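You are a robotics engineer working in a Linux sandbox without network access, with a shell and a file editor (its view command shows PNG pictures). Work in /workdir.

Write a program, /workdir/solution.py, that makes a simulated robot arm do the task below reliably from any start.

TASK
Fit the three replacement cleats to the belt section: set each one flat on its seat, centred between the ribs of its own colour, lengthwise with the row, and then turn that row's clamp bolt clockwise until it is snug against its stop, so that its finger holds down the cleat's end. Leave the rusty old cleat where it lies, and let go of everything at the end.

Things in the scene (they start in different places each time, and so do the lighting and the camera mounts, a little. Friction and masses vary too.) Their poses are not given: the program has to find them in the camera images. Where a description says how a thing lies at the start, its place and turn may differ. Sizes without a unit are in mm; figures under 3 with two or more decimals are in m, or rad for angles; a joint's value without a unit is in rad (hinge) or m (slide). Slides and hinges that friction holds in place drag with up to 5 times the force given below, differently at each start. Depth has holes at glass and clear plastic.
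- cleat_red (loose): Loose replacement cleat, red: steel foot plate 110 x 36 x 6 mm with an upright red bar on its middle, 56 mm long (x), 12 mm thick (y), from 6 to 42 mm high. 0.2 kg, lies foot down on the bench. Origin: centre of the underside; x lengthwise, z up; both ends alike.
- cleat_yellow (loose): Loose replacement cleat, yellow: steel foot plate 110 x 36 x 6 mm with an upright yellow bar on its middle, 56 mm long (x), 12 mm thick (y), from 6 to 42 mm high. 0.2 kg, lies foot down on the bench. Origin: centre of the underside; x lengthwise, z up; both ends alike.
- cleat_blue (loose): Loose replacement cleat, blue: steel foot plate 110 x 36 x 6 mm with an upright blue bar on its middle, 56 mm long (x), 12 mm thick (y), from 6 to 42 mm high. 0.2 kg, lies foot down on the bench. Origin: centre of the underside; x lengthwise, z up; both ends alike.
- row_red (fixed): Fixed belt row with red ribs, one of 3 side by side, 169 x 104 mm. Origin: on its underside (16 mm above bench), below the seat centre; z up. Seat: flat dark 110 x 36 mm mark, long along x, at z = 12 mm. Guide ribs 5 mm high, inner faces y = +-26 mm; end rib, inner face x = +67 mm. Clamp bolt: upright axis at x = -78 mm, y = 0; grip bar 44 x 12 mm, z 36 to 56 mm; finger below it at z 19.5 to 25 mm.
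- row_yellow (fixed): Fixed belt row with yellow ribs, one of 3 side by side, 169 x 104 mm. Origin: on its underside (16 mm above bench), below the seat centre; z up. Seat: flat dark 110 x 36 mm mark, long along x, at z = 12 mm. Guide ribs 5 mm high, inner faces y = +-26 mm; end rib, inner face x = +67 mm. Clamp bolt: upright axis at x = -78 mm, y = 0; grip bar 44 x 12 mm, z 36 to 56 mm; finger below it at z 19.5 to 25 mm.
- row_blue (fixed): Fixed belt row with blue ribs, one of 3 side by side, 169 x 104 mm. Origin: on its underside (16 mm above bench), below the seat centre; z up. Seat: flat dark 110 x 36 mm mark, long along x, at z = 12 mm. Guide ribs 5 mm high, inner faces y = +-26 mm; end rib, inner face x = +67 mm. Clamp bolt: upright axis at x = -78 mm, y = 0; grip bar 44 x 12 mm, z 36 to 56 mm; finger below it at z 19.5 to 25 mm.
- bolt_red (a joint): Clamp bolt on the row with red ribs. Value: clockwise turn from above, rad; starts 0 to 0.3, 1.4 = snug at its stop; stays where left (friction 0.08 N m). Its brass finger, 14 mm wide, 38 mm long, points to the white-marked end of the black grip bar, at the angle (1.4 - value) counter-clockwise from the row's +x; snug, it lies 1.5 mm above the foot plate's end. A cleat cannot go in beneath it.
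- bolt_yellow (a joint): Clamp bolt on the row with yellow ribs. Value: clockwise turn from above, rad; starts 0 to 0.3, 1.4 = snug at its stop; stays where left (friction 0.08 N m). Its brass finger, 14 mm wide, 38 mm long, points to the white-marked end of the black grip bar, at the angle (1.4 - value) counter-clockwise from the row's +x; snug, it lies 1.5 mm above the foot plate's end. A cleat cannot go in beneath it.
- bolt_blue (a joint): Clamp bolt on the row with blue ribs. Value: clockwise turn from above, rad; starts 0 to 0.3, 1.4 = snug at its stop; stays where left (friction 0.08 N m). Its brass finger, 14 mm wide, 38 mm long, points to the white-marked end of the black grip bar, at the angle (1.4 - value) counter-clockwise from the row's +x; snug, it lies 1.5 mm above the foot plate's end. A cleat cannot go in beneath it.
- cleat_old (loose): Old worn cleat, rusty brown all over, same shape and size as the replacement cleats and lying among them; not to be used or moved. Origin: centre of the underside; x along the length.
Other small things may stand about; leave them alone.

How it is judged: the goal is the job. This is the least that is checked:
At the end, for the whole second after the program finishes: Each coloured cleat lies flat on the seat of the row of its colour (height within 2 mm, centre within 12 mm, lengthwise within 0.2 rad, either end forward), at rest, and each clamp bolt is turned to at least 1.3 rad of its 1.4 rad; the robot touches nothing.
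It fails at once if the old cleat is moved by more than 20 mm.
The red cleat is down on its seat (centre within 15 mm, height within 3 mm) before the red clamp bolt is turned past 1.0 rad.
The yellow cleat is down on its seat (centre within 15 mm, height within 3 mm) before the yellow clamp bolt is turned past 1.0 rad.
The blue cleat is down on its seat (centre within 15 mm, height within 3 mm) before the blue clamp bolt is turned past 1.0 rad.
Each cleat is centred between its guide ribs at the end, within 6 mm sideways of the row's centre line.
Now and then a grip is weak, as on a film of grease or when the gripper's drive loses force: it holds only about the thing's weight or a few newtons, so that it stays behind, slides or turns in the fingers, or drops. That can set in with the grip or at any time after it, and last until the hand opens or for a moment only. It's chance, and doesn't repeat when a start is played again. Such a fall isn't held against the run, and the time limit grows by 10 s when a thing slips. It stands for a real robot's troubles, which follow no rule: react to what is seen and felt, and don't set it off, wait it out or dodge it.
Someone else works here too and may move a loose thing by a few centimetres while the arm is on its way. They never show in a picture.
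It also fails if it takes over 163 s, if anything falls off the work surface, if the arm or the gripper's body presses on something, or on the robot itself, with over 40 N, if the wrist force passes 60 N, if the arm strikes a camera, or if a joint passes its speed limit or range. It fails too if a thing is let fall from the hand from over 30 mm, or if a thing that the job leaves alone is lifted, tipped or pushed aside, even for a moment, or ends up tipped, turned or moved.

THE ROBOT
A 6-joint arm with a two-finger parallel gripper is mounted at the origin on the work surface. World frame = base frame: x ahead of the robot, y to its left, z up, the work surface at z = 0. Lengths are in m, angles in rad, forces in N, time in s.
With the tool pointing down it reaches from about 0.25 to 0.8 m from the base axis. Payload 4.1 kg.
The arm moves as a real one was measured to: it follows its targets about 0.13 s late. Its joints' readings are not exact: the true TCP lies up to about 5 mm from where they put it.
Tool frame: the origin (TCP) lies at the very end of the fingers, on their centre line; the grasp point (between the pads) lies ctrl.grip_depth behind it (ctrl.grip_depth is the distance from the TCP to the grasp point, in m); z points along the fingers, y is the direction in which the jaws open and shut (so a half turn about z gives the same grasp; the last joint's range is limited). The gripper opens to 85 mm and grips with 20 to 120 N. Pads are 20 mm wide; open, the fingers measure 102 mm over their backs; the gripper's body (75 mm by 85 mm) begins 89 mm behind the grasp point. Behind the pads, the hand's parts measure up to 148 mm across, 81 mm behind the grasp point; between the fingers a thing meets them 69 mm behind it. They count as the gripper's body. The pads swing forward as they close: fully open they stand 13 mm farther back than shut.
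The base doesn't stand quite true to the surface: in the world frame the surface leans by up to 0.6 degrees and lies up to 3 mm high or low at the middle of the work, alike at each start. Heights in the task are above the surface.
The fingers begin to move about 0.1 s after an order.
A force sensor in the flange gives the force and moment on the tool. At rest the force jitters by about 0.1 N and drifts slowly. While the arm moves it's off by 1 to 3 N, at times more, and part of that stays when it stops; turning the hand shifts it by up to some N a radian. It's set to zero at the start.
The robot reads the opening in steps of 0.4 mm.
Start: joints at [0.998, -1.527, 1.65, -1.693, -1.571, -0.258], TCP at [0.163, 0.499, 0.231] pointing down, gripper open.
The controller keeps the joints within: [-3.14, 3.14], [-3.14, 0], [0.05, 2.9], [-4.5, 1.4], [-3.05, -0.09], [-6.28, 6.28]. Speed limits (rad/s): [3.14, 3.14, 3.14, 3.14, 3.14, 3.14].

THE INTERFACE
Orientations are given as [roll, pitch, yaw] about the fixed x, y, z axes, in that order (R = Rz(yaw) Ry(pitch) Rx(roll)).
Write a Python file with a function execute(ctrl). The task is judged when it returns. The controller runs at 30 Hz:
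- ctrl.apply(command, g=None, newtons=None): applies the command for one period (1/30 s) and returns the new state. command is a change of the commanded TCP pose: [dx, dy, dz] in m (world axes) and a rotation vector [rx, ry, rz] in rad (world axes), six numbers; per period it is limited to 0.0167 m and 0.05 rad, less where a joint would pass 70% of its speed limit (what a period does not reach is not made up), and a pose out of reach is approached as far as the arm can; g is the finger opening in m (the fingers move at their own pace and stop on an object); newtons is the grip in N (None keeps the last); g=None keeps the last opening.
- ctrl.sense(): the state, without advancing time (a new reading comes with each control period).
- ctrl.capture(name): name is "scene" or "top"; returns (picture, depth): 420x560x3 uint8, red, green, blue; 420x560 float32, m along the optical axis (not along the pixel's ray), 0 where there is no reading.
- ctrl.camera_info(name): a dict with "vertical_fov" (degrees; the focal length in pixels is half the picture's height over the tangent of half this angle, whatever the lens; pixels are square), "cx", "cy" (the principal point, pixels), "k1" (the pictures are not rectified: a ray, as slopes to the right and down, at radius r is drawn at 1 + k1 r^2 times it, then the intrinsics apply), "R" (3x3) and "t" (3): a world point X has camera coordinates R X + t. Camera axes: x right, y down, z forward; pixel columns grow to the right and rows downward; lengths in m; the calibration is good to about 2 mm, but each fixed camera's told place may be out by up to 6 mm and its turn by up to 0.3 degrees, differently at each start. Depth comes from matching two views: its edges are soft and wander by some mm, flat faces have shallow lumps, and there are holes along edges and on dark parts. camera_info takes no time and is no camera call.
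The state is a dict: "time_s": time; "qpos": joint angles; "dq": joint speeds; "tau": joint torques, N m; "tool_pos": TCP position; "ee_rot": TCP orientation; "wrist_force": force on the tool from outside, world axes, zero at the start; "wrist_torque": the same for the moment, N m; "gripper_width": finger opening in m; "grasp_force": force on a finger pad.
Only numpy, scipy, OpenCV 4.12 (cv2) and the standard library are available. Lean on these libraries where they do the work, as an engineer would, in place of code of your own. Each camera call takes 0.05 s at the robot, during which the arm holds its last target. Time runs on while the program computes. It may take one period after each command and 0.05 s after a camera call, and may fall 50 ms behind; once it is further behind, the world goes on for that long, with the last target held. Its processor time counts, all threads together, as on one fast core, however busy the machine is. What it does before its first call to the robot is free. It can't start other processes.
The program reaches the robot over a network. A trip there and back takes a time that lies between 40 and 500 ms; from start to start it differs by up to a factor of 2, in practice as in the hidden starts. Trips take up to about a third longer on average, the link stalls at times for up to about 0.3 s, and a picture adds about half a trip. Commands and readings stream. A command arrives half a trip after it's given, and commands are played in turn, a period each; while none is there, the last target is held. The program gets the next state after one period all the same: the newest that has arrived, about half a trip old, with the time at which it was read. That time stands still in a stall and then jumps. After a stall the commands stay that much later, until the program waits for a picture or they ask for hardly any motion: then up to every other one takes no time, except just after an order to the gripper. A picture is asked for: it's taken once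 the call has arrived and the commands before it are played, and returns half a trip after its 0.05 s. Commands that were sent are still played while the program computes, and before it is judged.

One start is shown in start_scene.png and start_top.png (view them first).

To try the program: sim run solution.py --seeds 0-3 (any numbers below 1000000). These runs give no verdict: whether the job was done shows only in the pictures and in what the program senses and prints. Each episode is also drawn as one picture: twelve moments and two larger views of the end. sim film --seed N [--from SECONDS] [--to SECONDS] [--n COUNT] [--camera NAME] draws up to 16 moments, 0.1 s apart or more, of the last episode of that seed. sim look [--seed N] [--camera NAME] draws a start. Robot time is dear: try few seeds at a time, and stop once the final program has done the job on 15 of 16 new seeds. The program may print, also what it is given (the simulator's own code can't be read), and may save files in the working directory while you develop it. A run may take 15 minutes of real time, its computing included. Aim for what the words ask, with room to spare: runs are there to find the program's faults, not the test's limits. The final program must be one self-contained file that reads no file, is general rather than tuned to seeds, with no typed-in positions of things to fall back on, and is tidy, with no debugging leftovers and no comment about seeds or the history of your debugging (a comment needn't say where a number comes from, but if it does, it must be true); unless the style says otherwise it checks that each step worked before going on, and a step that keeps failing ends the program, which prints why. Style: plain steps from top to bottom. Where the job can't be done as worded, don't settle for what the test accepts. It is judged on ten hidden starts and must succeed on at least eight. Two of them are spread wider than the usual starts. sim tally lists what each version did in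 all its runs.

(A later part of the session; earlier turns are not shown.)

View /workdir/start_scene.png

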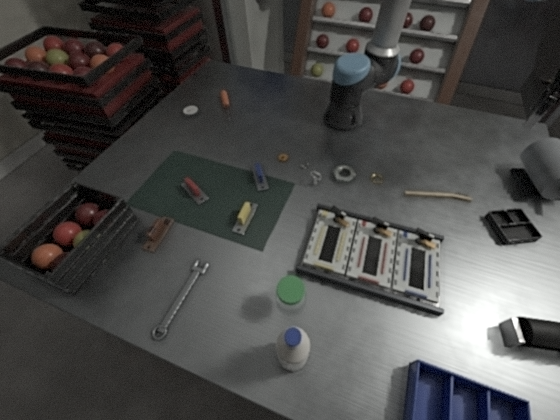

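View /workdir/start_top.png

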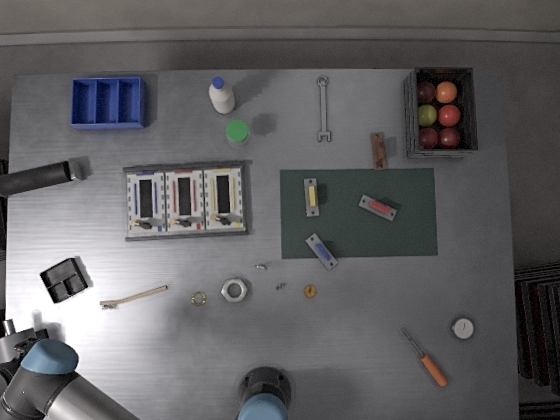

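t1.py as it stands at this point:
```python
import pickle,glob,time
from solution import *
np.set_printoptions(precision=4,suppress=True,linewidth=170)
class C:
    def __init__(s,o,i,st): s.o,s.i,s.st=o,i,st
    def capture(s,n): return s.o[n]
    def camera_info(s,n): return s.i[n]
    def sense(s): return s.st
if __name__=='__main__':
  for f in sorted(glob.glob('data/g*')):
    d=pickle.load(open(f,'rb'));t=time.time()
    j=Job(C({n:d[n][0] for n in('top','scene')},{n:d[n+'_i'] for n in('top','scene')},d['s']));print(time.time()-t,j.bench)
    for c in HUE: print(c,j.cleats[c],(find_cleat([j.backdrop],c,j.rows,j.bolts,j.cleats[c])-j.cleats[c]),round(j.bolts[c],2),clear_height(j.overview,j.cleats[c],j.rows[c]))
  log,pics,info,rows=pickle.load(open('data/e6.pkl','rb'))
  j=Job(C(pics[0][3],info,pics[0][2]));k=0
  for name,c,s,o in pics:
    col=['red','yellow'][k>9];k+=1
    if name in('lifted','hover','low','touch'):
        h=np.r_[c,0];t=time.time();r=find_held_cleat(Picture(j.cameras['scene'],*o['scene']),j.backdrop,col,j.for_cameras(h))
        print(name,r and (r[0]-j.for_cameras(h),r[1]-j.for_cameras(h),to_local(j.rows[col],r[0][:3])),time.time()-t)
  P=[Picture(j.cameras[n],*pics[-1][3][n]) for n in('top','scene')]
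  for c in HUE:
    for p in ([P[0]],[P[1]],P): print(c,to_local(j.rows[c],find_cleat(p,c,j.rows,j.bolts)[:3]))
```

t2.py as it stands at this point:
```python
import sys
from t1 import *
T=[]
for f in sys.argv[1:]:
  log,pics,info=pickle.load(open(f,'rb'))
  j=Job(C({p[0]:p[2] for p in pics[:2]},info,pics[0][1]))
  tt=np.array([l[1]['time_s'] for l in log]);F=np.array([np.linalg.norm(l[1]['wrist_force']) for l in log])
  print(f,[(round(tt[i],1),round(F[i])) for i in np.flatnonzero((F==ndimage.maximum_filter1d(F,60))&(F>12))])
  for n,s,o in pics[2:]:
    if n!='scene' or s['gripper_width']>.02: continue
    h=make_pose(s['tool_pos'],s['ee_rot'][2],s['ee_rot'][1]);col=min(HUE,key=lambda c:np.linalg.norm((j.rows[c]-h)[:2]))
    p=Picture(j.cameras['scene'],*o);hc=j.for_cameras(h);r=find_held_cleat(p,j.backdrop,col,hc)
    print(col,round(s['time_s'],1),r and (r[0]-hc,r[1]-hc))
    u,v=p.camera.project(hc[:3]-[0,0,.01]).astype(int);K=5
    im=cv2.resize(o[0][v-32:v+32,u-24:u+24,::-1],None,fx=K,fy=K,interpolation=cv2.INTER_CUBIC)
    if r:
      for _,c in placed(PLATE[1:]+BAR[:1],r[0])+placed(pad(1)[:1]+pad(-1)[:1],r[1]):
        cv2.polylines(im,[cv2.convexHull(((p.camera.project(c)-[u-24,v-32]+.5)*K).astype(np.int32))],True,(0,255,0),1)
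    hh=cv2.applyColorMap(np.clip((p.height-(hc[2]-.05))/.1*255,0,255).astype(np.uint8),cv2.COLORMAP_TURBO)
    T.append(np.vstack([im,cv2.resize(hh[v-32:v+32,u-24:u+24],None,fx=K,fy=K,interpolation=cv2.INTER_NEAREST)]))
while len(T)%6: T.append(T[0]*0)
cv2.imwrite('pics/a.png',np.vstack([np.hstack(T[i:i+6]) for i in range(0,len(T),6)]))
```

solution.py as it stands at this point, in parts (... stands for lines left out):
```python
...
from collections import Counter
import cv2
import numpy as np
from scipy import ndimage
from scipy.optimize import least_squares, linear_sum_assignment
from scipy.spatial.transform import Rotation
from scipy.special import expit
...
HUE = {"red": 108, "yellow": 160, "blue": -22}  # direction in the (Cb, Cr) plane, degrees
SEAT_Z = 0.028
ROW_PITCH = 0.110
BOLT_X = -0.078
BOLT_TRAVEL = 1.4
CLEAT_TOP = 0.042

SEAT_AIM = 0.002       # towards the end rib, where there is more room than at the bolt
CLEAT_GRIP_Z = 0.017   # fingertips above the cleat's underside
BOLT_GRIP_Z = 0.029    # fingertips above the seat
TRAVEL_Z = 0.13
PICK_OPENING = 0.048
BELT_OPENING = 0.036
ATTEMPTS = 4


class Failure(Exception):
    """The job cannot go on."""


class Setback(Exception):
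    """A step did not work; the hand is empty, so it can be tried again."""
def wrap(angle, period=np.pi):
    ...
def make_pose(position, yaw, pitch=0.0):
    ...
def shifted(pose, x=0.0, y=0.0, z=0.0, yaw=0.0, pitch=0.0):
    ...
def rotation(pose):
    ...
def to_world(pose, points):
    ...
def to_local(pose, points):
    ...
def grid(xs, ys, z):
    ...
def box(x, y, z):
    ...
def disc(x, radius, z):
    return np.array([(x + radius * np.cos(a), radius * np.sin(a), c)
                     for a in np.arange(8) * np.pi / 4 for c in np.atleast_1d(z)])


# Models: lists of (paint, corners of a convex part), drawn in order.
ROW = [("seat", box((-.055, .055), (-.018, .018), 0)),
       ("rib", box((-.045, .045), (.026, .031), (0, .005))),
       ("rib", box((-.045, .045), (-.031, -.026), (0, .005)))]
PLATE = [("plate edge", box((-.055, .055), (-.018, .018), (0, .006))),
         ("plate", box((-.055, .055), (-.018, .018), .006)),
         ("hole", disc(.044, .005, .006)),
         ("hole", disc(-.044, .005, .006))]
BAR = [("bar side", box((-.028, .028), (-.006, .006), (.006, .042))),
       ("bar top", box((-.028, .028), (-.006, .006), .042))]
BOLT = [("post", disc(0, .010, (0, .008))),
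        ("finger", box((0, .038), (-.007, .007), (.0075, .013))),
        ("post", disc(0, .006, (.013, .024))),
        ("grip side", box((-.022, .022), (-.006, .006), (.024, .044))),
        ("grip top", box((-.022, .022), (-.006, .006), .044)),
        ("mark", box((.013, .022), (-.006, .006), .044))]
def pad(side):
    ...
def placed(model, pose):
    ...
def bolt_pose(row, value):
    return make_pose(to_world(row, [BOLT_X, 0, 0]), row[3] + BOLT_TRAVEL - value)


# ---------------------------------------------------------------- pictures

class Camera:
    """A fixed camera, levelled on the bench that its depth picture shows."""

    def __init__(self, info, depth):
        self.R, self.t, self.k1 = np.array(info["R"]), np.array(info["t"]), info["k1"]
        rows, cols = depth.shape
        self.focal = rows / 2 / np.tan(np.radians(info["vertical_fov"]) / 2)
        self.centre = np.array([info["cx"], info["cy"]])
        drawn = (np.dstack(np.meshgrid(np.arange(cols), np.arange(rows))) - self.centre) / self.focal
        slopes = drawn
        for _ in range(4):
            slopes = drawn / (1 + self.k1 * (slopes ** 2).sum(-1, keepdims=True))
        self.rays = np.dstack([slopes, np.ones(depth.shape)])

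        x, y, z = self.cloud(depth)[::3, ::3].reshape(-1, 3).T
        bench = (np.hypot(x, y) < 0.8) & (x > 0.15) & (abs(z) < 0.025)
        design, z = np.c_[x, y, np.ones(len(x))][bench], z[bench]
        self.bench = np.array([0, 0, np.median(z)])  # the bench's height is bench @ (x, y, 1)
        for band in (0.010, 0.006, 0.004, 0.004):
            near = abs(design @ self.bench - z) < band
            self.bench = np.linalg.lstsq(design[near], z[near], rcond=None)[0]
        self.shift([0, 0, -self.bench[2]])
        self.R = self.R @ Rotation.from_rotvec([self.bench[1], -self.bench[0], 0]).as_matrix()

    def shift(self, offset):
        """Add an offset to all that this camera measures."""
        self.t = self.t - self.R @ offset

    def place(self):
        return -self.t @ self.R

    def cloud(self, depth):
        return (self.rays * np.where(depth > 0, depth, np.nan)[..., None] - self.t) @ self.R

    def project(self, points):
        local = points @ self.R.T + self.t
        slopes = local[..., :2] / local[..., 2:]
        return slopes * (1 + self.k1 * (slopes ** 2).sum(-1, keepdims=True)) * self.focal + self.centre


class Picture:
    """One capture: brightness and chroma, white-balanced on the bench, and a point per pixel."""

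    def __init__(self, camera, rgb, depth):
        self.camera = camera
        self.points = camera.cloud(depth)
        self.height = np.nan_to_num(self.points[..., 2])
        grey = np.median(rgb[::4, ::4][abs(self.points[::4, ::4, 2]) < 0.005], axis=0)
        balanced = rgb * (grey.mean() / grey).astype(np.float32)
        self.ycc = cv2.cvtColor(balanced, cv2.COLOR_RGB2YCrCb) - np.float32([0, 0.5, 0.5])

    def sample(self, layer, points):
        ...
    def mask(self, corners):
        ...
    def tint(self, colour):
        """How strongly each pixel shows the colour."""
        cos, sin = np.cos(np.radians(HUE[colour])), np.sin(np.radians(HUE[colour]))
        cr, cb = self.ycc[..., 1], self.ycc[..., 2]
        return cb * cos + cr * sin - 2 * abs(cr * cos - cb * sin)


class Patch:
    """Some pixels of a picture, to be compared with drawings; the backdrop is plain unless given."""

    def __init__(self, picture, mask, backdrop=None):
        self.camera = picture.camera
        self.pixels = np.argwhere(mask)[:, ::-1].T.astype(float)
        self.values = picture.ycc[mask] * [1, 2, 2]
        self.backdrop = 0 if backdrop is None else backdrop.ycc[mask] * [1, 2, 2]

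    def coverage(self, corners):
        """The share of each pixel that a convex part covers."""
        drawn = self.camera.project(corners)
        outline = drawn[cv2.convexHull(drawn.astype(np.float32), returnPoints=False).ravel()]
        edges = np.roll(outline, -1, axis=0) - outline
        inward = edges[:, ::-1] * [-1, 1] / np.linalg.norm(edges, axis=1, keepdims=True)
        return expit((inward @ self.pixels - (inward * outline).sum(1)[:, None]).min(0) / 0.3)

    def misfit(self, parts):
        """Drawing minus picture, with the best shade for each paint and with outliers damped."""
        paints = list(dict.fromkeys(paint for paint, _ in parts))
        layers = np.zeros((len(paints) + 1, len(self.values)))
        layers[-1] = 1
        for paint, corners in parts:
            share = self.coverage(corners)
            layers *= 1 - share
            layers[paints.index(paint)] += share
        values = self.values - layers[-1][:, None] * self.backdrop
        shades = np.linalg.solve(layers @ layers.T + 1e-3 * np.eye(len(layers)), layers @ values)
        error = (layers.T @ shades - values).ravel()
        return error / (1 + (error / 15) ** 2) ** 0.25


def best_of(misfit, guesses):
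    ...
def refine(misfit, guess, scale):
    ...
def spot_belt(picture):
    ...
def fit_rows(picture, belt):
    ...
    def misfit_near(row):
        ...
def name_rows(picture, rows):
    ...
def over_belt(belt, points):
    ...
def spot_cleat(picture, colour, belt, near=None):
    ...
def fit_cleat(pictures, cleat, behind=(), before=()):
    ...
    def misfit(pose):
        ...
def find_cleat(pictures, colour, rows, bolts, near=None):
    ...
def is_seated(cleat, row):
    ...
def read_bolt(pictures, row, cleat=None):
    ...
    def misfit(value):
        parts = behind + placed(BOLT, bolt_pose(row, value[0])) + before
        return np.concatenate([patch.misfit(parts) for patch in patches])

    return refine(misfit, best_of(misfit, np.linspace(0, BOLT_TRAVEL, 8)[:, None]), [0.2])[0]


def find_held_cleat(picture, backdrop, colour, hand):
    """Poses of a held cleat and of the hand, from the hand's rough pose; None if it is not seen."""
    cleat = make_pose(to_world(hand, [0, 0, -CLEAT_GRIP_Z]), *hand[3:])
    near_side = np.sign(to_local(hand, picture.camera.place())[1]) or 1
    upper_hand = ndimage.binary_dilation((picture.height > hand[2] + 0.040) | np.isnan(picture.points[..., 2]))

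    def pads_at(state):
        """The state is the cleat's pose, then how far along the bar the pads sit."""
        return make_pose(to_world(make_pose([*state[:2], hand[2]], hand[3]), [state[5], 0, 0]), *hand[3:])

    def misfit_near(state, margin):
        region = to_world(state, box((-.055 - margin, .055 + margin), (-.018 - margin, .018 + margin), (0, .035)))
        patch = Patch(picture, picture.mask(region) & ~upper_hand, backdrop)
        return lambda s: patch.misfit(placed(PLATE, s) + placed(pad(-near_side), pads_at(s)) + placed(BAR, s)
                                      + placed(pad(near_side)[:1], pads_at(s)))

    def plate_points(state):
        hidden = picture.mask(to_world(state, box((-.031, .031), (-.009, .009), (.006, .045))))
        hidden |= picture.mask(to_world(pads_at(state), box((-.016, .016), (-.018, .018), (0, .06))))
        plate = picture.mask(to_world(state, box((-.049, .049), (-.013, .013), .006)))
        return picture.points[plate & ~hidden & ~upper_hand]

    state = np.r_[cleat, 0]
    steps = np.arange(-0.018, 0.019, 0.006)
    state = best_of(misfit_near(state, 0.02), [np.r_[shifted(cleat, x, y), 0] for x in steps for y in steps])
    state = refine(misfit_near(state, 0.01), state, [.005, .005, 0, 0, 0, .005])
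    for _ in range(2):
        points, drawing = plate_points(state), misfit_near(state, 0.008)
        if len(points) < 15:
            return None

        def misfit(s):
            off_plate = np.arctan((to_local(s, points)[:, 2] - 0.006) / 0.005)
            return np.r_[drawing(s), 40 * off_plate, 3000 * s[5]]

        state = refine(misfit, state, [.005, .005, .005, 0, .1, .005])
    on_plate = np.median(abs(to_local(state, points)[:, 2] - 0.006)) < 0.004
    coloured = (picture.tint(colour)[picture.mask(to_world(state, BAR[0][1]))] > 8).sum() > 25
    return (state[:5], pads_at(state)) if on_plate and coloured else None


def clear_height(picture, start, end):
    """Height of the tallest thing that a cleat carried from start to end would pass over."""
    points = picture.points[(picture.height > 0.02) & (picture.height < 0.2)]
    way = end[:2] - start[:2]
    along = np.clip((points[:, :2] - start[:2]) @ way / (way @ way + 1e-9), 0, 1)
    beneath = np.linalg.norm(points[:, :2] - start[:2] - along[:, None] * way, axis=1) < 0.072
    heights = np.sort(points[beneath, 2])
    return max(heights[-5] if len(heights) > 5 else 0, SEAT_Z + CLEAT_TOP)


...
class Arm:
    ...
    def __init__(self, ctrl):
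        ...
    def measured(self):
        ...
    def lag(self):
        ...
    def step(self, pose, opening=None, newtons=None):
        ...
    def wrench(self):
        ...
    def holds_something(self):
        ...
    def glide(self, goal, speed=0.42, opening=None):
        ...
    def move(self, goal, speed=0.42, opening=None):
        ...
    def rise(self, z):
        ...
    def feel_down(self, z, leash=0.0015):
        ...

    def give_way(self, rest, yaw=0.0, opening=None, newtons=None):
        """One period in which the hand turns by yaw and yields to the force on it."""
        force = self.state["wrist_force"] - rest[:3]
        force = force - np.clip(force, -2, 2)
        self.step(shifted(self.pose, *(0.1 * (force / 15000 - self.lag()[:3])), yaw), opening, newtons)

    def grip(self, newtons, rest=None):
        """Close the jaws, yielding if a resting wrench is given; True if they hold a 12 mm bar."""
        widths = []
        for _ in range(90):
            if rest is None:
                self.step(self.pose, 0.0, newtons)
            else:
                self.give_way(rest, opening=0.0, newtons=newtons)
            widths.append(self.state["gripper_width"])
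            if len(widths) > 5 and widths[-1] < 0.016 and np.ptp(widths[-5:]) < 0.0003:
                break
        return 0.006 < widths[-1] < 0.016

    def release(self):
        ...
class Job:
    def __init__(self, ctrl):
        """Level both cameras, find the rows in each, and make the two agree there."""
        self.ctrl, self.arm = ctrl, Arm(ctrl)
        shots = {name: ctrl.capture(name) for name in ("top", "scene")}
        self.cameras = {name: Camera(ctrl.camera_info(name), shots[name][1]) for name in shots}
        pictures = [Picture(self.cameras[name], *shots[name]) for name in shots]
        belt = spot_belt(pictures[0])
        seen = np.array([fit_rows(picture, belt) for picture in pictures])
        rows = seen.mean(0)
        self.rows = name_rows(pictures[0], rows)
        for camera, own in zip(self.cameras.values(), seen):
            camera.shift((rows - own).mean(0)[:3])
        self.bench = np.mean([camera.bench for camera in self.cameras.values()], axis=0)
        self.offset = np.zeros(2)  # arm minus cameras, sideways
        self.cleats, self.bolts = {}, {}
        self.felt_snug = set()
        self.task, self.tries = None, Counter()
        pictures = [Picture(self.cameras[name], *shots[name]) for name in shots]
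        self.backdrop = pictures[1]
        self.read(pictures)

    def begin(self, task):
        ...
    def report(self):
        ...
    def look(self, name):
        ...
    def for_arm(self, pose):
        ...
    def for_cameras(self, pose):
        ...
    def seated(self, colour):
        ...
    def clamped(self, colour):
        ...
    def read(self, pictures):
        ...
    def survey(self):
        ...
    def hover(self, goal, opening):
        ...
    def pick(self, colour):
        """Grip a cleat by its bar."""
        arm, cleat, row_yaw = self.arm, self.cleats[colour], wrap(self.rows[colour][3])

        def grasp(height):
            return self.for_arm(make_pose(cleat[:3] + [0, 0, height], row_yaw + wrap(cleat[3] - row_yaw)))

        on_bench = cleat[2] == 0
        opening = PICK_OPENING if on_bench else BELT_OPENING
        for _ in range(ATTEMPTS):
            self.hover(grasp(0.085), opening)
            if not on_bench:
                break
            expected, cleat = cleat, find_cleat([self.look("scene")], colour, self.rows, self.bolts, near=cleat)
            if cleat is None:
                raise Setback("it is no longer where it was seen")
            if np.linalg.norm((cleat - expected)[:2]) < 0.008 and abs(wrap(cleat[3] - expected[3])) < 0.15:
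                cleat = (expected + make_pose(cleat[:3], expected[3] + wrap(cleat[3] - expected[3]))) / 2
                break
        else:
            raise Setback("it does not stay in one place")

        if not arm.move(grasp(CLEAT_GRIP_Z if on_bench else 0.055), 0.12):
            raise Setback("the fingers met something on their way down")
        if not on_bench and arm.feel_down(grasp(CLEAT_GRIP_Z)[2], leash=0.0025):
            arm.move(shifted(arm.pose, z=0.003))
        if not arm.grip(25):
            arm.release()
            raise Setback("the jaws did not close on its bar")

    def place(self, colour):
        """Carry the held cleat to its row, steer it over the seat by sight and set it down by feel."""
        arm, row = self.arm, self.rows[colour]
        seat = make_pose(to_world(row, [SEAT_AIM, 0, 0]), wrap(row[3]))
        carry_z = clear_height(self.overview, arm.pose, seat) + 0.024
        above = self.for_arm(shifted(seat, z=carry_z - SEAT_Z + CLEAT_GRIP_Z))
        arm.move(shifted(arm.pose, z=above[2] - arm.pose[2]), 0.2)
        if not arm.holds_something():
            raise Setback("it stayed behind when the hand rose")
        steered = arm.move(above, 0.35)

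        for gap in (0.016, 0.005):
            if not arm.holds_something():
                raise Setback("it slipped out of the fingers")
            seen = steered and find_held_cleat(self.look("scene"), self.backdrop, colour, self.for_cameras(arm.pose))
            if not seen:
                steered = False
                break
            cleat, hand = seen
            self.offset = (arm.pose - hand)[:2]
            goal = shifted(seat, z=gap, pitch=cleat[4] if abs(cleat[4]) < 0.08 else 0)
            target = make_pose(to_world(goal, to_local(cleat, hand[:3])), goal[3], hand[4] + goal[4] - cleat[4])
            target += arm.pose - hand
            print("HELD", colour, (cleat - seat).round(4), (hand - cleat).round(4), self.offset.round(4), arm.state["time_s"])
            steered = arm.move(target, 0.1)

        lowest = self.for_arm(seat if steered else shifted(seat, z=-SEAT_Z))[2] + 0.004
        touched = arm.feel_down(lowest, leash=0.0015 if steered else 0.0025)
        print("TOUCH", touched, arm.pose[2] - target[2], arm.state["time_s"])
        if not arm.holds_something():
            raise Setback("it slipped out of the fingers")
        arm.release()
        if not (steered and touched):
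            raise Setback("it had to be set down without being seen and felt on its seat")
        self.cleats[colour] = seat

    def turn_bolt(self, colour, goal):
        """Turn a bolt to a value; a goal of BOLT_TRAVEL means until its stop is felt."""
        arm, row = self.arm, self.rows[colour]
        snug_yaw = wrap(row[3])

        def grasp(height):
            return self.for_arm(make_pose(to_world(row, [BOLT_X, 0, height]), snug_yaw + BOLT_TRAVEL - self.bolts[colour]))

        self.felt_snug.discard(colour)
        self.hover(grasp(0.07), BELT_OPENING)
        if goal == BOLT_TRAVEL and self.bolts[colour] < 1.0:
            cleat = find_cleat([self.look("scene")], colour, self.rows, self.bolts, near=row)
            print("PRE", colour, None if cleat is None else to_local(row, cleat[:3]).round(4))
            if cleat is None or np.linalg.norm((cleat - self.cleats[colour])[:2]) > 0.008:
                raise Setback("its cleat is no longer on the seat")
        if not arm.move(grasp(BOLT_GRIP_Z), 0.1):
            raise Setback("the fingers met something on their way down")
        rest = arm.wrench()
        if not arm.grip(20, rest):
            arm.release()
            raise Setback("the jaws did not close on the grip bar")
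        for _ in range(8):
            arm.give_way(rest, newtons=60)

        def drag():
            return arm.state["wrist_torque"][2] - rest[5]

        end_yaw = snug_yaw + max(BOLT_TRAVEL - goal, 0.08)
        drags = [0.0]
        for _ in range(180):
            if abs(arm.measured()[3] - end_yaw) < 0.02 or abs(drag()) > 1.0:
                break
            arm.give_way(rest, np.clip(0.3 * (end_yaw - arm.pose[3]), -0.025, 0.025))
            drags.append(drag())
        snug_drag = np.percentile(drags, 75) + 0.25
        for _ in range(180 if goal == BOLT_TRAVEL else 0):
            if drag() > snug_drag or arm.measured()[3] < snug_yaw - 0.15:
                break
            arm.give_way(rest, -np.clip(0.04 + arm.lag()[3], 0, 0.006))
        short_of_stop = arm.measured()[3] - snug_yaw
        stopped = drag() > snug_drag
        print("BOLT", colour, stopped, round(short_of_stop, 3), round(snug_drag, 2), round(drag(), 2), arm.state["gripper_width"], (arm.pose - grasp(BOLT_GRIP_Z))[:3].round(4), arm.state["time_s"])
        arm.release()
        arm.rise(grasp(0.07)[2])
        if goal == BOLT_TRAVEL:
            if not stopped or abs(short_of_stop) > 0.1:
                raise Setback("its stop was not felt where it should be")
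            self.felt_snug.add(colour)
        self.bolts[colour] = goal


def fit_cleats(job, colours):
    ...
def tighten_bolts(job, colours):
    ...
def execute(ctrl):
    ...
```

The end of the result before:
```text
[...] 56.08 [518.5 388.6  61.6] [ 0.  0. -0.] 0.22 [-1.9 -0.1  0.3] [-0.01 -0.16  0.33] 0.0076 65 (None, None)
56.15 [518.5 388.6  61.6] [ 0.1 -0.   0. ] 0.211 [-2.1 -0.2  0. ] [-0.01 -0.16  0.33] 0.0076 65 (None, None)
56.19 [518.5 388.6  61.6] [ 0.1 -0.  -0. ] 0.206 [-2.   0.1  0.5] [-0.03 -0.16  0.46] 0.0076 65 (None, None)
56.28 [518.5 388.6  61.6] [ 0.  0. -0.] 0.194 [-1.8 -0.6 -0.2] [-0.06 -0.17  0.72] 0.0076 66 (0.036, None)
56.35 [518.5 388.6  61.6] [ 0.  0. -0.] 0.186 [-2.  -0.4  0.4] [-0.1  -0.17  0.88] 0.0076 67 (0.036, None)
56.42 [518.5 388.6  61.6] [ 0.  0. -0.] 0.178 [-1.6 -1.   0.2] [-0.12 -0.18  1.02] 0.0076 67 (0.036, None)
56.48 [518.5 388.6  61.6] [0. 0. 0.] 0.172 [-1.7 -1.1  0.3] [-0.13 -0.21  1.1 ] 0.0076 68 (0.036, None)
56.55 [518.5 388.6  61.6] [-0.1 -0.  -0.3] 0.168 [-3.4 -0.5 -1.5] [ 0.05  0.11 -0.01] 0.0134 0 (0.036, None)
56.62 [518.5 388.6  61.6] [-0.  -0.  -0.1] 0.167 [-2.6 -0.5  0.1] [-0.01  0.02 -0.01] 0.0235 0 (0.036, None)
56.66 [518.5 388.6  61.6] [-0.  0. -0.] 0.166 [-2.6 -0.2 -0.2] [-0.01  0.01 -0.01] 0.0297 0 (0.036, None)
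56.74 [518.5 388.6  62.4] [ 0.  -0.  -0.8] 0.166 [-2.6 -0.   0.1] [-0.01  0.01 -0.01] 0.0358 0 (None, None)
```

```bash
cd /workdir; python3 - <<'E'
s=open('solution.py').read()
a=s.index('class Patch');b=s.index('    def coverage')
s=s[:a]+'''class Patch:
    """Some pixels of a picture, to be compared with drawings; the backdrop is plain unless given."""

    def __init__(self, picture, mask, backdrop=None):
        if not mask.any():
            raise Failure("the work lies outside a camera's view")
        self.camera = picture.camera
        self.pixels = np.argwhere(mask)[:, ::-1].T.astype(float)
        self.inside = mask[ndimage.find_objects(mask.astype(np.uint8))[0]]
        self.weight = self.smooth(np.ones((mask.sum(), 1)))
        self.values = self.detail(picture.ycc[mask] * [1, CW, CW])
        self.backdrop = np.zeros((mask.sum(), 0)) if backdrop is None else backdrop.ycc[mask] / [100, 10, 10]

    def smooth(self, layers):
        image = np.zeros((*self.inside.shape, layers.shape[1]), np.float32)
        image[self.inside] = layers
        return cv2.GaussianBlur(image, (11, 11), SG, borderType=cv2.BORDER_CONSTANT)[self.inside].reshape(layers.shape)

    def detail(self, layers):
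        """Layers without most of their local mean, which shadows change."""
        return layers - HP * self.smooth(layers) / self.weight

'''+s[b:]
a=s.index('        values = self.values - layers');b=s.index('        return error / (1')
s=s[:a]+'''        layers = self.detail(np.c_[layers.T, layers[-1][:, None] * self.backdrop])
        shades = np.linalg.solve(layers.T @ layers + 1e-3 * np.eye(layers.shape[1]), layers.T @ self.values)
        error = (layers @ shades - self.values).ravel()
'''+s[b:]
s=s.replace('(error / 15)','(error / RS)').replace('ATTEMPTS = 4\n','ATTEMPTS = 4\nHP,SG,CW,RS,PP,DW,X0,BL=0.9,2.5,2,8,1000,20,-.055,0.3\n')
s=s.replace('40 * off_plate, 3000 * s[5]]','DW * off_plate, 3000 * s[5], PP*(s[4]-hand[4])]').replace('box((-.055 - margin, .055 + margin)','box((X0 - margin, .055 + margin)').replace('.min(0) / 0.3)','.min(0) / BL)')
s=s.replace('''       ("bar top", box''','''       ("bar end", box(.028, (-.006, .006), (.006, .042))),
       ("bar top", box''')
s=s.replace('''    on_plate = np.median''','''    return (state[:5], pads_at(state))
    on_plate = np.median''')
open('solution.py','w').write(s)
E
cat > ds.py <<'E'
# dataset of held-cleat looks with truth from the later survey
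from t1 import *
import solution as S
def build():
  D=[]
  for f in sorted(glob.glob('data/r*')):
    log,pics,info=pickle.load(open(f,'rb'))
    j=Job(C({p[0]:p[2] for p in pics[:2]},info,pics[0][1]))
    for k,(n,s,o) in enumerate(pics):
      if n!='scene' or s['gripper_width']>.02: continue
      h=make_pose(s['tool_pos'],s['ee_rot'][2],s['ee_rot'][1]);col=min(HUE,key=lambda c:np.linalg.norm((j.rows[c]-h)[:2]))
      rel=next((l[1] for l in log if l[1]['time_s']>s['time_s'] and l[1]['gripper_width']>.02),None)
      m=next((i for i in range(k,len(pics)) if pics[i][0]=='top'),None)
      if rel is None or m is None or abs(rel['ee_rot'][1])>.02 or abs(h[4])>.02: tr=None
      else:
        c=find_cleat([Picture(j.cameras[p[0]],*p[2]) for p in pics[m:m+2]],col,j.rows,j.bolts)
        tr=None if c is None else c[:3]+s['tool_pos']-rel['tool_pos']
      D.append((f,col,Picture(j.cameras['scene'],*o),j.backdrop,j.for_cameras(h),tr))
  return D
def ev(D,v=0):
  E=[];t=time.time()
  for f,col,p,b,h,tr in D:
    r=find_held_cleat(p,b,col,h)
    e=np.r_[(r[0][:3]-tr)@rotation(h).as_matrix()*1000 if tr is not None else [np.nan]*3,r[0][4],(r[1]-h)[:2]*1000] if r else np.full(6,np.nan)
    E.append(e)
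    if v: print(f,col,e.round(2))
  E=np.array(E);print('mean',np.nanmean(E,0)[:4].round(2),'rms',np.sqrt(np.nanmean(E**2,0))[:4].round(2),'max',np.nanmax(abs(E),0)[:4].round(2),round((time.time()-t)/len(D),2))
if __name__=='__main__':
  D=build();ev(D,1)
  for k,vs in dict(HP=[0,.7,1],SG=[1.5,4],CW=[1,4],RS=[4,20],PP=[100],X0=[-.01],BL=[.22,.4]).items():
    o=getattr(S,k)
    for v in vs: setattr(S,k,v);print(k,v,end=' ');ev(D)
    setattr(S,k,o)
E
OMP_NUM_THREADS=1 python3 ds.py;python3 t2.py data/r199775.pkl data/r199576.pkl >/dev/null
```

View /workdir/pics/a.png

```text
data/r199576.pkl yellow [-1.82  1.43 -0.01  0.02 -4.72  2.55]
data/r199576.pkl yellow [-1.61  1.   -0.47  0.02 -4.78  2.09]
data/r199576.pkl blue [-0.58  0.38  0.37  0.01 -4.37  1.77]
data/r199576.pkl blue [-0.14 -0.21 -0.49  0.01 -4.32  1.18]
data/r199576.pkl red [-0.81  0.27 -0.73 -0.   -5.68  1.55]
data/r199576.pkl red [-0.71  0.57 -1.61 -0.   -6.1   1.76]
data/r199775.pkl blue [ 0.45 -0.14 -0.42  0.    0.18 -2.57]
data/r199775.pkl blue [ 0.85 -0.63  0.16  0.    3.96 -4.02]
data/r199775.pkl red [  nan   nan   nan -0.01  2.54 -1.08]
data/r199775.pkl red [  nan   nan   nan  0.17  4.13 -1.11]
data/r199775.pkl yellow [-1.16 -0.81 -1.29  0.01 -1.05 -1.56]
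data/r199775.pkl yellow [-1.32 -0.98 -2.54 -0.    0.75 -2.19]
mean [-0.68  0.09 -0.7   0.02] rms [1.07 0.75 1.1  0.05] max [1.82 1.43 2.54 0.17] 0.39
HP 0 mean [ 0.29 -0.86 -2.48  0.02] rms [3.23 3.08 6.02 0.05] max [ 9.52  9.09 18.78  0.18] 0.31
HP 0.7 mean [-1.01 -1.5  -0.76  0.02] rms [1.27 5.29 1.08 0.05] max [ 2.12 16.51  2.37  0.18] 0.32
HP 1 mean [-0.68  0.13 -0.71  0.02] rms [1.05 0.69 1.1  0.05] max [1.8  1.36 2.56 0.17] 0.33
SG 1.5 mean [-0.7   0.07 -0.7   0.02] rms [1.02 0.68 1.1  0.05] max [1.71 1.29 2.56 0.17] 0.37
SG 4 mean [-0.67  0.15 -0.71  0.02] rms [1.08 0.75 1.11 0.05] max [1.91 1.56 2.61 0.18] 0.38
CW 1 mean [-0.67  0.12 -0.7   0.02] rms [1.07 0.75 1.08 0.05] max [1.82 1.41 2.5  0.17] 0.36
CW 4 mean [-0.69  0.02 -0.68  0.02] rms [1.08 0.74 1.11 0.05] max [1.84 1.53 2.64 0.18] 0.34
RS 4 mean [-0.71  0.11 -0.66  0.02] rms [1.09 0.78 1.03 0.05] max [1.86 1.69 2.35 0.17] 0.35
RS 20 mean [-0.67  0.08 -0.8   0.02] rms [1.07 0.73 1.2  0.05] max [1.82 1.29 2.8  0.17] 0.35
PP 100 mean [-0.72  0.09 -0.63  0.01] rms [1.11 0.75 1.18 0.07] max [1.87 1.39 2.62 0.17] 0.42
X0 -0.01 mean [-0.65  0.09 -0.73  0.02] rms [1.04 0.71 1.06 0.05] max [1.84 1.22 2.26 0.17] 0.3
BL 0.22 mean [-0.57  0.07 -0.71  0.02] rms [0.96 0.67 1.13 0.05] max [1.77 1.49 2.53 0.18] 0.37
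BL 0.4 mean [-0.9   0.1  -0.66  0.02] rms [1.35 0.85 1.01 0.05] max [2.22 1.56 2.34 0.17] 0.28
```

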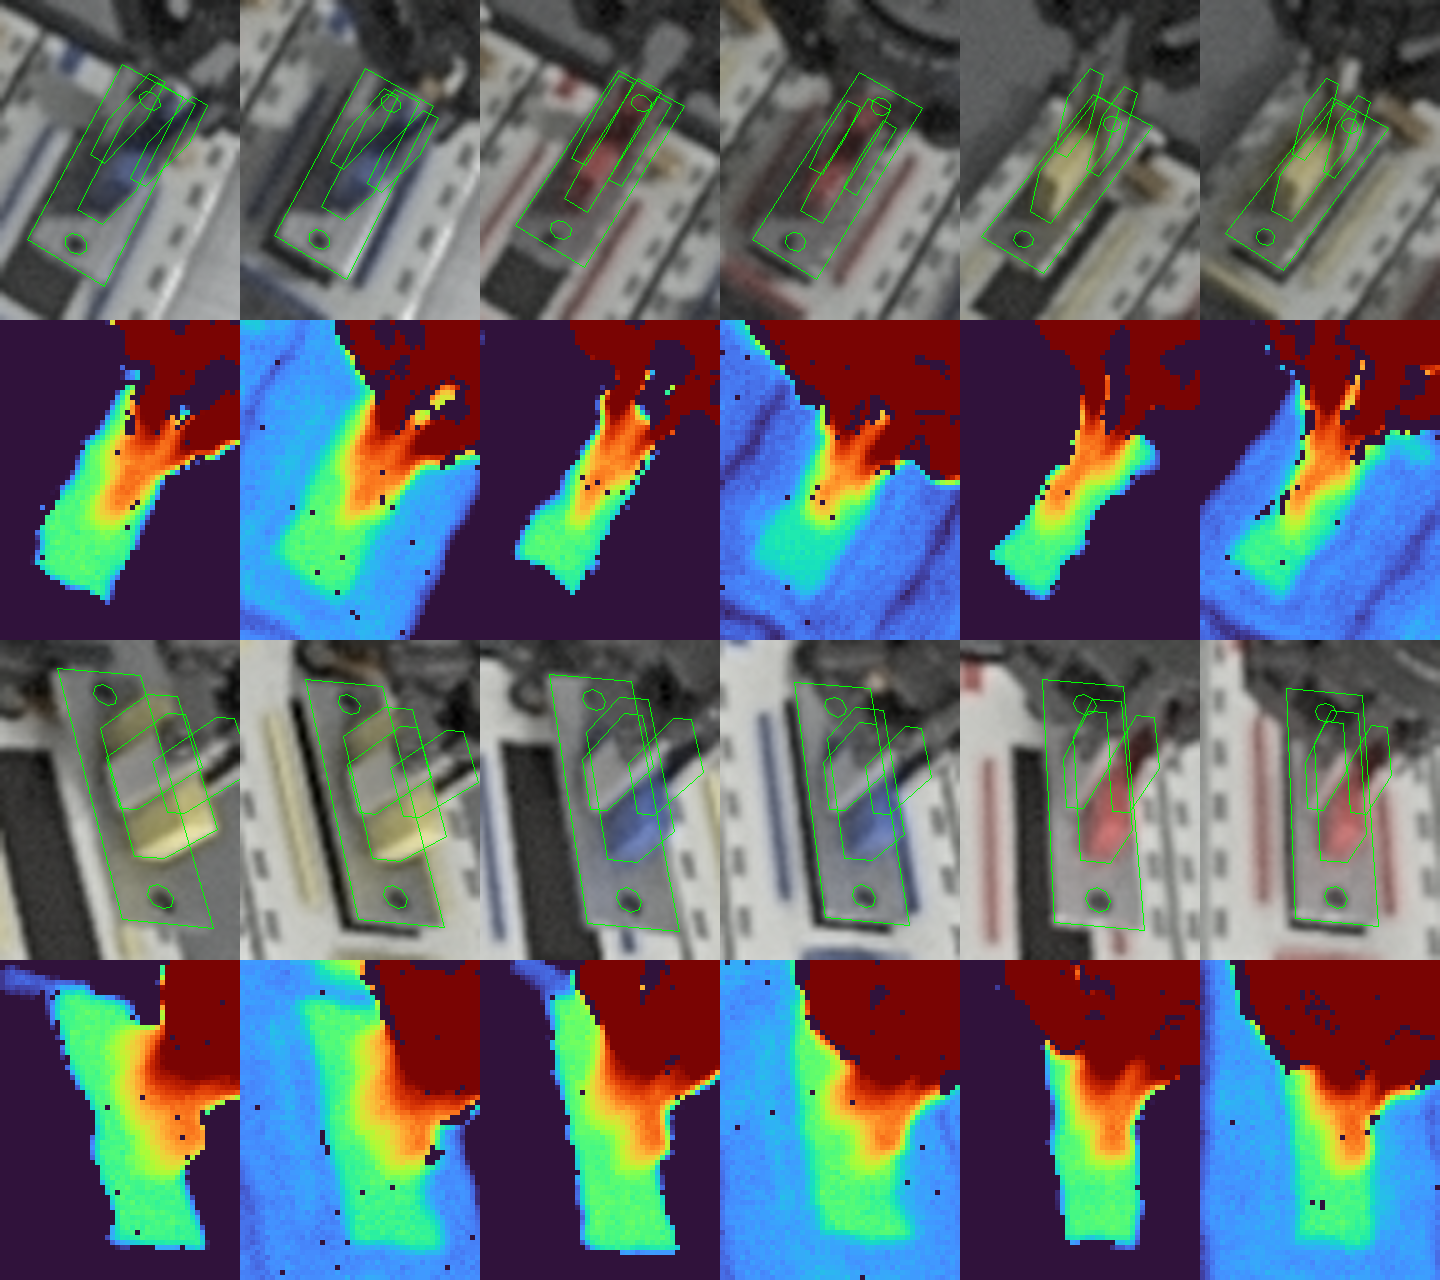

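```bash
cd /workdir; python3 - <<'E'
s=open('solution.py').read()
def rep(a,b,n=1):
    global s
    assert s.count(a)>=1,a
    s=s.replace(a,b)
def between(a,b,new):
    global s
    i=s.index(a);j=s.index(b,i);s=s[:i]+new+s[j:]
rep('HP,SG,CW,RS,PP,DW,X0,BL=0.9,2.5,2,8,1000,20,-.055,0.3\n','')
rep('[1, CW, CW]','[1, 2, 2]');rep('(11, 11), SG,','(11, 11), 2.5,');rep('HP * self','0.95 * self');rep('error / RS','error / 6');rep('/ BL)','/ 0.25)')
rep('''        balanced = rgb * (grey.mean() / grey).astype(np.float32)
        self.ycc = cv2.cvtColor(balanced,''','''        self.ycc = cv2.cvtColor(rgb * (110 / grey).astype(np.float32),''')
rep("brightness and chroma, white-balanced on the bench,","brightness and chroma, scaled to make the bench mid-grey,")
between('def find_held_cleat','def clear_height','''def spot_held_cleat(picture, hand):
    """Rough pose of a held cleat: where its foot plate and bar take in the most depth points."""
    points = picture.points[picture.mask(to_world(hand, box((-.02, .08), (-.04, .04), (-.05, .03))))]
    points = points[(points[:, 2] > SEAT_Z + 0.010) & (np.linalg.norm(points - hand[:3], axis=1) < 0.09)]
    points = points[::1 + len(points) // 400]
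    shifts = box(np.arange(-.021, .022, .003), np.arange(-.015, .016, .003), np.arange(-.045, -.005, .004))
    matches = []
    for pitch in np.arange(-3, 4) * 0.15:
        frame = shifted(hand, pitch=pitch)
        x, y, z = (to_local(frame, points).T[:, None] - shifts.T[..., None]).astype(np.float32)
        under_bar = (abs(x) < 0.028) & (abs(y) < 0.006)
        plate = (abs(x) < 0.055) & (abs(y) < 0.018) & (abs(z - 0.006) < 0.003) & ~under_bar
        bar = (abs(x) < 0.030) & (abs(y) < 0.008) & (abs(z - 0.026) < 0.017)
        count = (plate | bar).sum(1) * (1 - 0.2 * abs(pitch))
        matches.append((count.max(), *to_world(frame, shifts[count.argmax()]), *frame[3:]))
    return np.array(max(matches)[1:])


def find_held_cleat(picture, backdrop, hand):
    """Poses of a held cleat and of the hand, from the hand's rough pose; None if it is not seen."""
    near_side = np.sign(to_local(hand, picture.camera.place())[1]) or 1
    upper_hand = ndimage.binary_dilation(picture.height > hand[2] + 0.040)

    def pads_at(state):
        """The state is the cleat's pose, then how far along the bar the pads sit."""
        return make_pose(to_world(make_pose([*state[:2], hand[2]], hand[3]), [state[5], 0, 0]), *hand[3:])

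    def misfit_near(state):
        region = to_world(state, box((-.03, .065), (-.028, .028), (0, .035)))
        patch = Patch(picture, picture.mask(region) & ~upper_hand, backdrop)
        hidden = picture.mask(to_world(state, box((-.031, .031), (-.009, .009), (.006, .045))))
        hidden |= picture.mask(to_world(pads_at(state), box((-.02, .02), (-.018, .018), (0, .06))))
        plate = picture.mask(to_world(state, box((-.049, .049), (-.013, .013), .006)))
        points = picture.points[plate & ~hidden & ~upper_hand & (picture.height != 0)]

        def misfit(s):
            parts = (placed(PLATE, s) + placed(pad(-near_side), pads_at(s)) + placed(BAR, s)
                     + placed(pad(near_side)[:1], pads_at(s)))
            off_plate = np.arctan((to_local(s, points)[:, 2] - 0.006) / 0.005)
            return np.r_[patch.misfit(parts), 20 * off_plate, 150 * (s[4] - hand[4]), 2000 * s[5]]

        return misfit, points

    cleat = spot_held_cleat(picture, hand)
    misfit, points = misfit_near(np.r_[cleat, 0])
    steps = np.arange(-0.006, 0.007, 0.003)
    state = best_of(misfit, [np.r_[shifted(cleat, x, y), 0] for x in steps for y in steps])
    for _ in range(2):
        misfit, points = misfit_near(state)
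        state = refine(misfit, state, [.005, .005, .005, 0, .1, .005])
    on_plate = abs(to_local(state, points)[:, 2] - 0.006) < 0.005
    return (state[:5], pads_at(state)) if on_plate.sum() > max(15, 0.6 * len(points)) else None


''')
between('    def grip(self','# ------','''    def close_gently(self, rest):
        """Close the jaws a little at a time on a fixed bar, letting it centre the hand."""
        opening = self.state["gripper_width"]
        for _ in range(240):
            if self.state["gripper_width"] < 0.0135:
                return
            if np.linalg.norm(self.state["wrist_force"] - rest[:3]) < 6:
                opening = max(opening - 0.0006, self.state["gripper_width"] - 0.005)
            self.give_way(rest, opening=opening, newtons=20)

    def grip(self, newtons, rest=None):
        """Close the jaws, yielding if a resting wrench is given; True if they hold a 12 mm bar."""
        widths = []
        for _ in range(90):
            if rest is None:
                self.step(self.pose, 0.0, newtons)
            else:
                self.give_way(rest, opening=0.0, newtons=newtons)
            widths.append(self.state["gripper_width"])
            if len(widths) > 8 and widths[-1] < 0.0125 and np.ptp(widths[-6:]) < 0.0003:
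                break
        return 0.006 < widths[-1] < 0.016

    def release(self):
        opening = max(BELT_OPENING, self.state["gripper_width"] + 0.012)
        for _ in range(60):
            self.step(self.pose, opening)
            if self.state["gripper_width"] > opening - 0.004:
                return
        raise Failure("the gripper does not open")


''')
between('        on_bench = cleat[2] == 0','        if not arm.grip(25)','''        in_the_clear = cleat[2] == 0
        for _ in range(ATTEMPTS):
            self.hover(grasp(0.085), PICK_OPENING if in_the_clear else BELT_OPENING)
            if not in_the_clear:
                break
            seen = find_cleat([self.look("scene")], colour, self.rows, self.bolts, near=cleat)
            print("RELOOK", colour, None if seen is None else (seen - cleat).round(4))
            if seen is None:
                in_the_clear = False
                break
            change = make_pose(seen[:3] - cleat[:3], wrap(seen[3] - cleat[3]))
            if np.linalg.norm(change[:3]) < 0.008 and abs(change[3]) < 0.15:
                cleat = cleat + change / 2
                break
            print(f"The {colour} cleat has been moved; following it.")
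            cleat = seen
        else:
            raise Setback("it does not stay in one place")

        if not arm.move(grasp(CLEAT_GRIP_Z if in_the_clear else 0.055), 0.12):
            raise Setback("the fingers met something on their way down")
        if not in_the_clear and arm.feel_down(grasp(CLEAT_GRIP_Z)[2], leash=0.0025):
            arm.move(shifted(arm.pose, z=0.003))
''')
rep('self.backdrop, colour, self.for_cameras','self.backdrop, self.for_cameras')
rep('''            self.offset = (arm.pose - hand)[:2]
''','''            self.offset = (self.offset + (arm.pose - hand)[:2]) / 2
''')
rep('abs(cleat[4]) < 0.08','abs(cleat[4]) < 0.1')
rep('''        lowest = self''','''        z0 = arm.pose[2]
        lowest = self''');rep('arm.pose[2] - target[2]','arm.pose[2] - z0')
rep('''        if not arm.grip(20, rest):''','''        if not self.offset_felt:
            arm.close_gently(rest)
        if not arm.grip(20, rest):''')
rep('''        for _ in range(8):
            arm.give_way(rest, newtons=60)

        def drag():
            return arm.state["wrist_torque"][2] - rest[5]
''','''        closed = arm.state["gripper_width"]
        for _ in range(10):
            arm.give_way(rest, newtons=55)
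        learn_offset()

        def drag():
            if arm.state["gripper_width"] > closed + 0.004:
                arm.release()
                raise Setback("the grip bar turned in the fingers")
            return arm.state["wrist_torque"][2] - rest[5]
''')
rep('''        self.felt_snug.discard(colour)
''','''        def learn_offset():
            """The gripped bar centres the hand on the bolt's axis, in the direction of the jaws."""
            jaws = rotation(arm.pose).apply([0, 1, 0])[:2]
            self.offset = self.offset + jaws * (jaws @ (arm.pose - grasp(0))[:2])
            print("LEARN", self.offset.round(4))

        self.felt_snug.discard(colour)
''')
rep('''arm.state["time_s"])
        arm.release()
        arm.rise(grasp''','''arm.state["time_s"])
        learn_offset()
        self.offset_felt = True
        arm.release()
        arm.rise(grasp''')
rep('''        self.cleats, self.bolts = {}, {}
''','''        self.offset_felt = False
        self.cleats, self.bolts = {}, {}
''')
open('solution.py','w').write(s)
E
sed -i 's/find_held_cleat(p,b,col,h)/find_held_cleat(p,b,h)/; /for k,vs in dict/,$d' ds.py; sed -i 's/j.backdrop,col,/j.backdrop,/' t1.py t2.py
cat >> ds.py <<'E'
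  for f,col,p,b,h,tr in D:
    if tr is not None: c=spot_held_cleat(p,h);print(((c[:3]-tr)*1000).round(1),c[4].round(2),end=' | ')
E
export OMP_NUM_THREADS=1; python3 ds.py; python3 t1.py
```

```text
data/r199576.pkl yellow [-1.49  1.2  -0.1   0.02 -4.42  2.29]
data/r199576.pkl yellow [-1.38  0.8  -0.45  0.02 -4.35  1.89]
data/r199576.pkl blue [-0.85  0.09  0.59  0.01 -4.2   1.67]
data/r199576.pkl blue [-0.28 -0.4  -0.46  0.01 -4.26  1.15]
data/r199576.pkl red [-0.69  0.19 -0.71  0.   -5.76  1.73]
data/r199576.pkl red [-0.54  0.36 -1.78 -0.01 -6.17  1.82]
data/r199775.pkl blue [ 0.32  0.09 -0.41  0.   -3.75 -1.28]
data/r199775.pkl blue [ 0.84 -0.7   0.57  0.01  3.11 -3.83]
data/r199775.pkl red [  nan   nan   nan -0.04  6.92 -3.08]
data/r199775.pkl red [  nan   nan   nan  0.17 -0.28 -1.78]
data/r199775.pkl yellow [-2.02 -0.05 -0.93  0.02  0.03 -0.98]
data/r199775.pkl yellow [-1.57 -0.71 -2.3   0.    0.79 -1.86]
mean [-0.77  0.09 -0.6   0.02] rms [1.14 0.59 1.05 0.05] max [2.02 1.2  2.3  0.17] 0.3
[ 1.6 -4.8 -1.5] 0.0 | [-1.4 -5.4 -1.4] 0.0 | [ 0.7 -5.5  1.3] 0.0 | [ 0.7 -5.5  1.3] 0.0 | [-3.4 -0.5 -2.2] 0.0 | [-0.4  0.1 -2.2] 0.0 | [-1.3 -0.4  5.1] 0.15 | [-1.3 -0.4  5. ] 0.15 | [-0.1  1.  -1.8] 0.0 | [ 2.8  0.2 -1.8] 0.0 | 1.189723014831543 [-0.0059  0.0045  0.0043]
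red [ 0.4467 -0.3994  0.      0.982   0.    ] [0.0034 0.0043 0.     0.0026 0.    ] 0.22 0.07
yellow [ 0.6152 -0.3115  0.      1.8198  0.    ] [0.0022 0.0024 0.     0.0075 0.    ] 0.13 0.07
blue [ 0.5639 -0.2119  0.      0.895   0.    ] [0.0025 0.003  0.     0.0016 0.    ] 0.27 0.07
1.3889119625091553 [-0.0046  0.01   -0.0003]
red [ 0.6179 -0.3414  0.      1.1337  0.    ] [ 0.0006  0.0002  0.     -0.0008  0.    ] 0.13 0.07
yellow [ 0.4732 -0.3115  0.      1.429   0.    ] [ 0.0001 -0.0005  0.      0.0064  0.    ] 0.15 0.07
blue [ 0.5901 -0.1019  0.     -2.6648  0.    ] [ 0.0002  0.0001  0.     -0.0029  0.    ] 0.21 0.07
1.3202412128448486 [-0.0088  0.0092  0.0114]
red [ 0.4306 -0.133   0.      1.4116  0.    ] [-0.0006 -0.0018  0.     -0.0118  0.    ] 0.07 0.07
yellow [ 0.4252 -0.4062  0.     -2.759   0.    ] [ 0.0009 -0.004   0.      0.0129  0.    ] 0.19 0.07
blue [ 0.4589 -0.5198  0.      2.5     0.    ] [ 0.0018 -0.0035  0.      0.0115  0.    ] 0.18 0.07
1.4229049682617188 [-0.0064  0.0108  0.0031]
red [ 0.5966 -0.3307  0.      2.9643  0.    ] [-0.0009 -0.002   0.      0.0041  0.    ] 0.28 0.07
yellow [ 0.4257 -0.2353  0.      0.8346  0.    ] [-0.0015 -0.0034  0.     -0.0009  0.    ] 0.0 0.07
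blue [ 0.5586 -0.394   0.      2.7988  0.    ] [-0.0006 -0.0031  0.     -0.0018  0.    ] 0.19 0.07
1.3960051536560059 [-0.008   0.0075  0.008 ]
red [ 0.5806 -0.3714  0.      2.5141  0.    ] [ 0.0051 -0.0004  0.      0.0012  0.    ] 0.32 0.07
yellow [ 0.5136 -0.0108  0.      2.889   0.    ] [ 0.0015 -0.0006  0.      0.0173  0.    ] 0.16 0.07
blue [ 0.5843 -0.2463  0.      2.986   0.    ] [ 0.0025  0.0004  0.     -0.0061  0.    ] 0.22 0.07
1.345078468322754 [-0.0071  0.0066  0.0038]
red [ 0.4237 -0.1553  0.      1.1943  0.    ] [ 0.0027 -0.0015  0.      0.0146  0.    ] 0.12 0.07
yellow [ 0.5781 -0.4169  0.      1.2574  0.    ] [ 0.005  -0.003   0.     -0.0001  0.    ] 0.26 0.07
blue [ 0.5413 -0.1475  0.      2.1307  0.    ] [0.0024 0.0003 0.     0.0195 0.    ] 0.08 0.07
lifted (array([ 0.0024,  0.001 , -0.0261,  0.    , -0.0035]), array([-0.0054,  0.0023,  0.    ,  0.    ,  0.    ]), array([-0.1557, -0.4945,  0.0602])) 0.6545705795288086
hover (array([ 0.0047,  0.0041, -0.0228,  0.    , -0.0095]), array([-0.0057,  0.0018,  0.    ,  0.    ,  0.    ]), array([0.0036, 0.0072, 0.058 ])) 0.5424835681915283
low (array([ 0.0049,  0.004 , -0.0229,  0.    ,  0.0118]), array([-0.0053,  0.0016,  0.    ,  0.    ,  0.    ]), array([0.0037, 0.007 , 0.016 ])) 0.43024325370788574
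touch (array([ 0.0058,  0.0047, -0.0219,  0.    ,  0.0044]), array([-0.0061,  0.002 ,  0.    ,  0.    ,  0.    ]), array([ 0.0048,  0.0075, -0.0005])) 0.43680357933044434
lifted (array([-0.0099, -0.0004, -0.0256,  0.    , -0.0634]), array([-0.0089,  0.0007,  0.    ,  0.    ,  0.    ]), array([-0.3147, -0.5841,  0.0586])) 0.30421924591064453
hover (array([-0.0088,  0.0017, -0.0209,  0.    ,  0.0128]), array([-0.005 ,  0.0026,  0.    ,  0.    ,  0.    ]), array([-0.0104,  0.0072,  0.0574])) 0.33324408531188965
low (array([-0.0088,  0.0008, -0.0206,  0.    ,  0.0382]), array([-0.0046,  0.0017,  0.    ,  0.    ,  0.    ]), array([-0.0105,  0.0063,  0.0156])) 0.30284857749938965
touch (array([-0.0083,  0.002 , -0.0202,  0.    ,  0.0209]), array([-0.0049,  0.0027,  0.    ,  0.    ,  0.    ]), array([-0.0098,  0.0073, -0.0005])) 0.3397226333618164
red [0.0035 0.0074 0.    ]
red [0.0027 0.0076 0.    ]
red [0.0032 0.0075 0.    ]
yellow [-0.0089  0.0055  0.    ]
yellow [-0.0082  0.006   0.    ]
yellow [-0.0085  0.0059  0.    ]
blue [-0.2085 -0.6624 -0.028 ]
blue [-0.2103 -0.6676 -0.028 ]
blue [-0.2093 -0.6656 -0.028 ]
```

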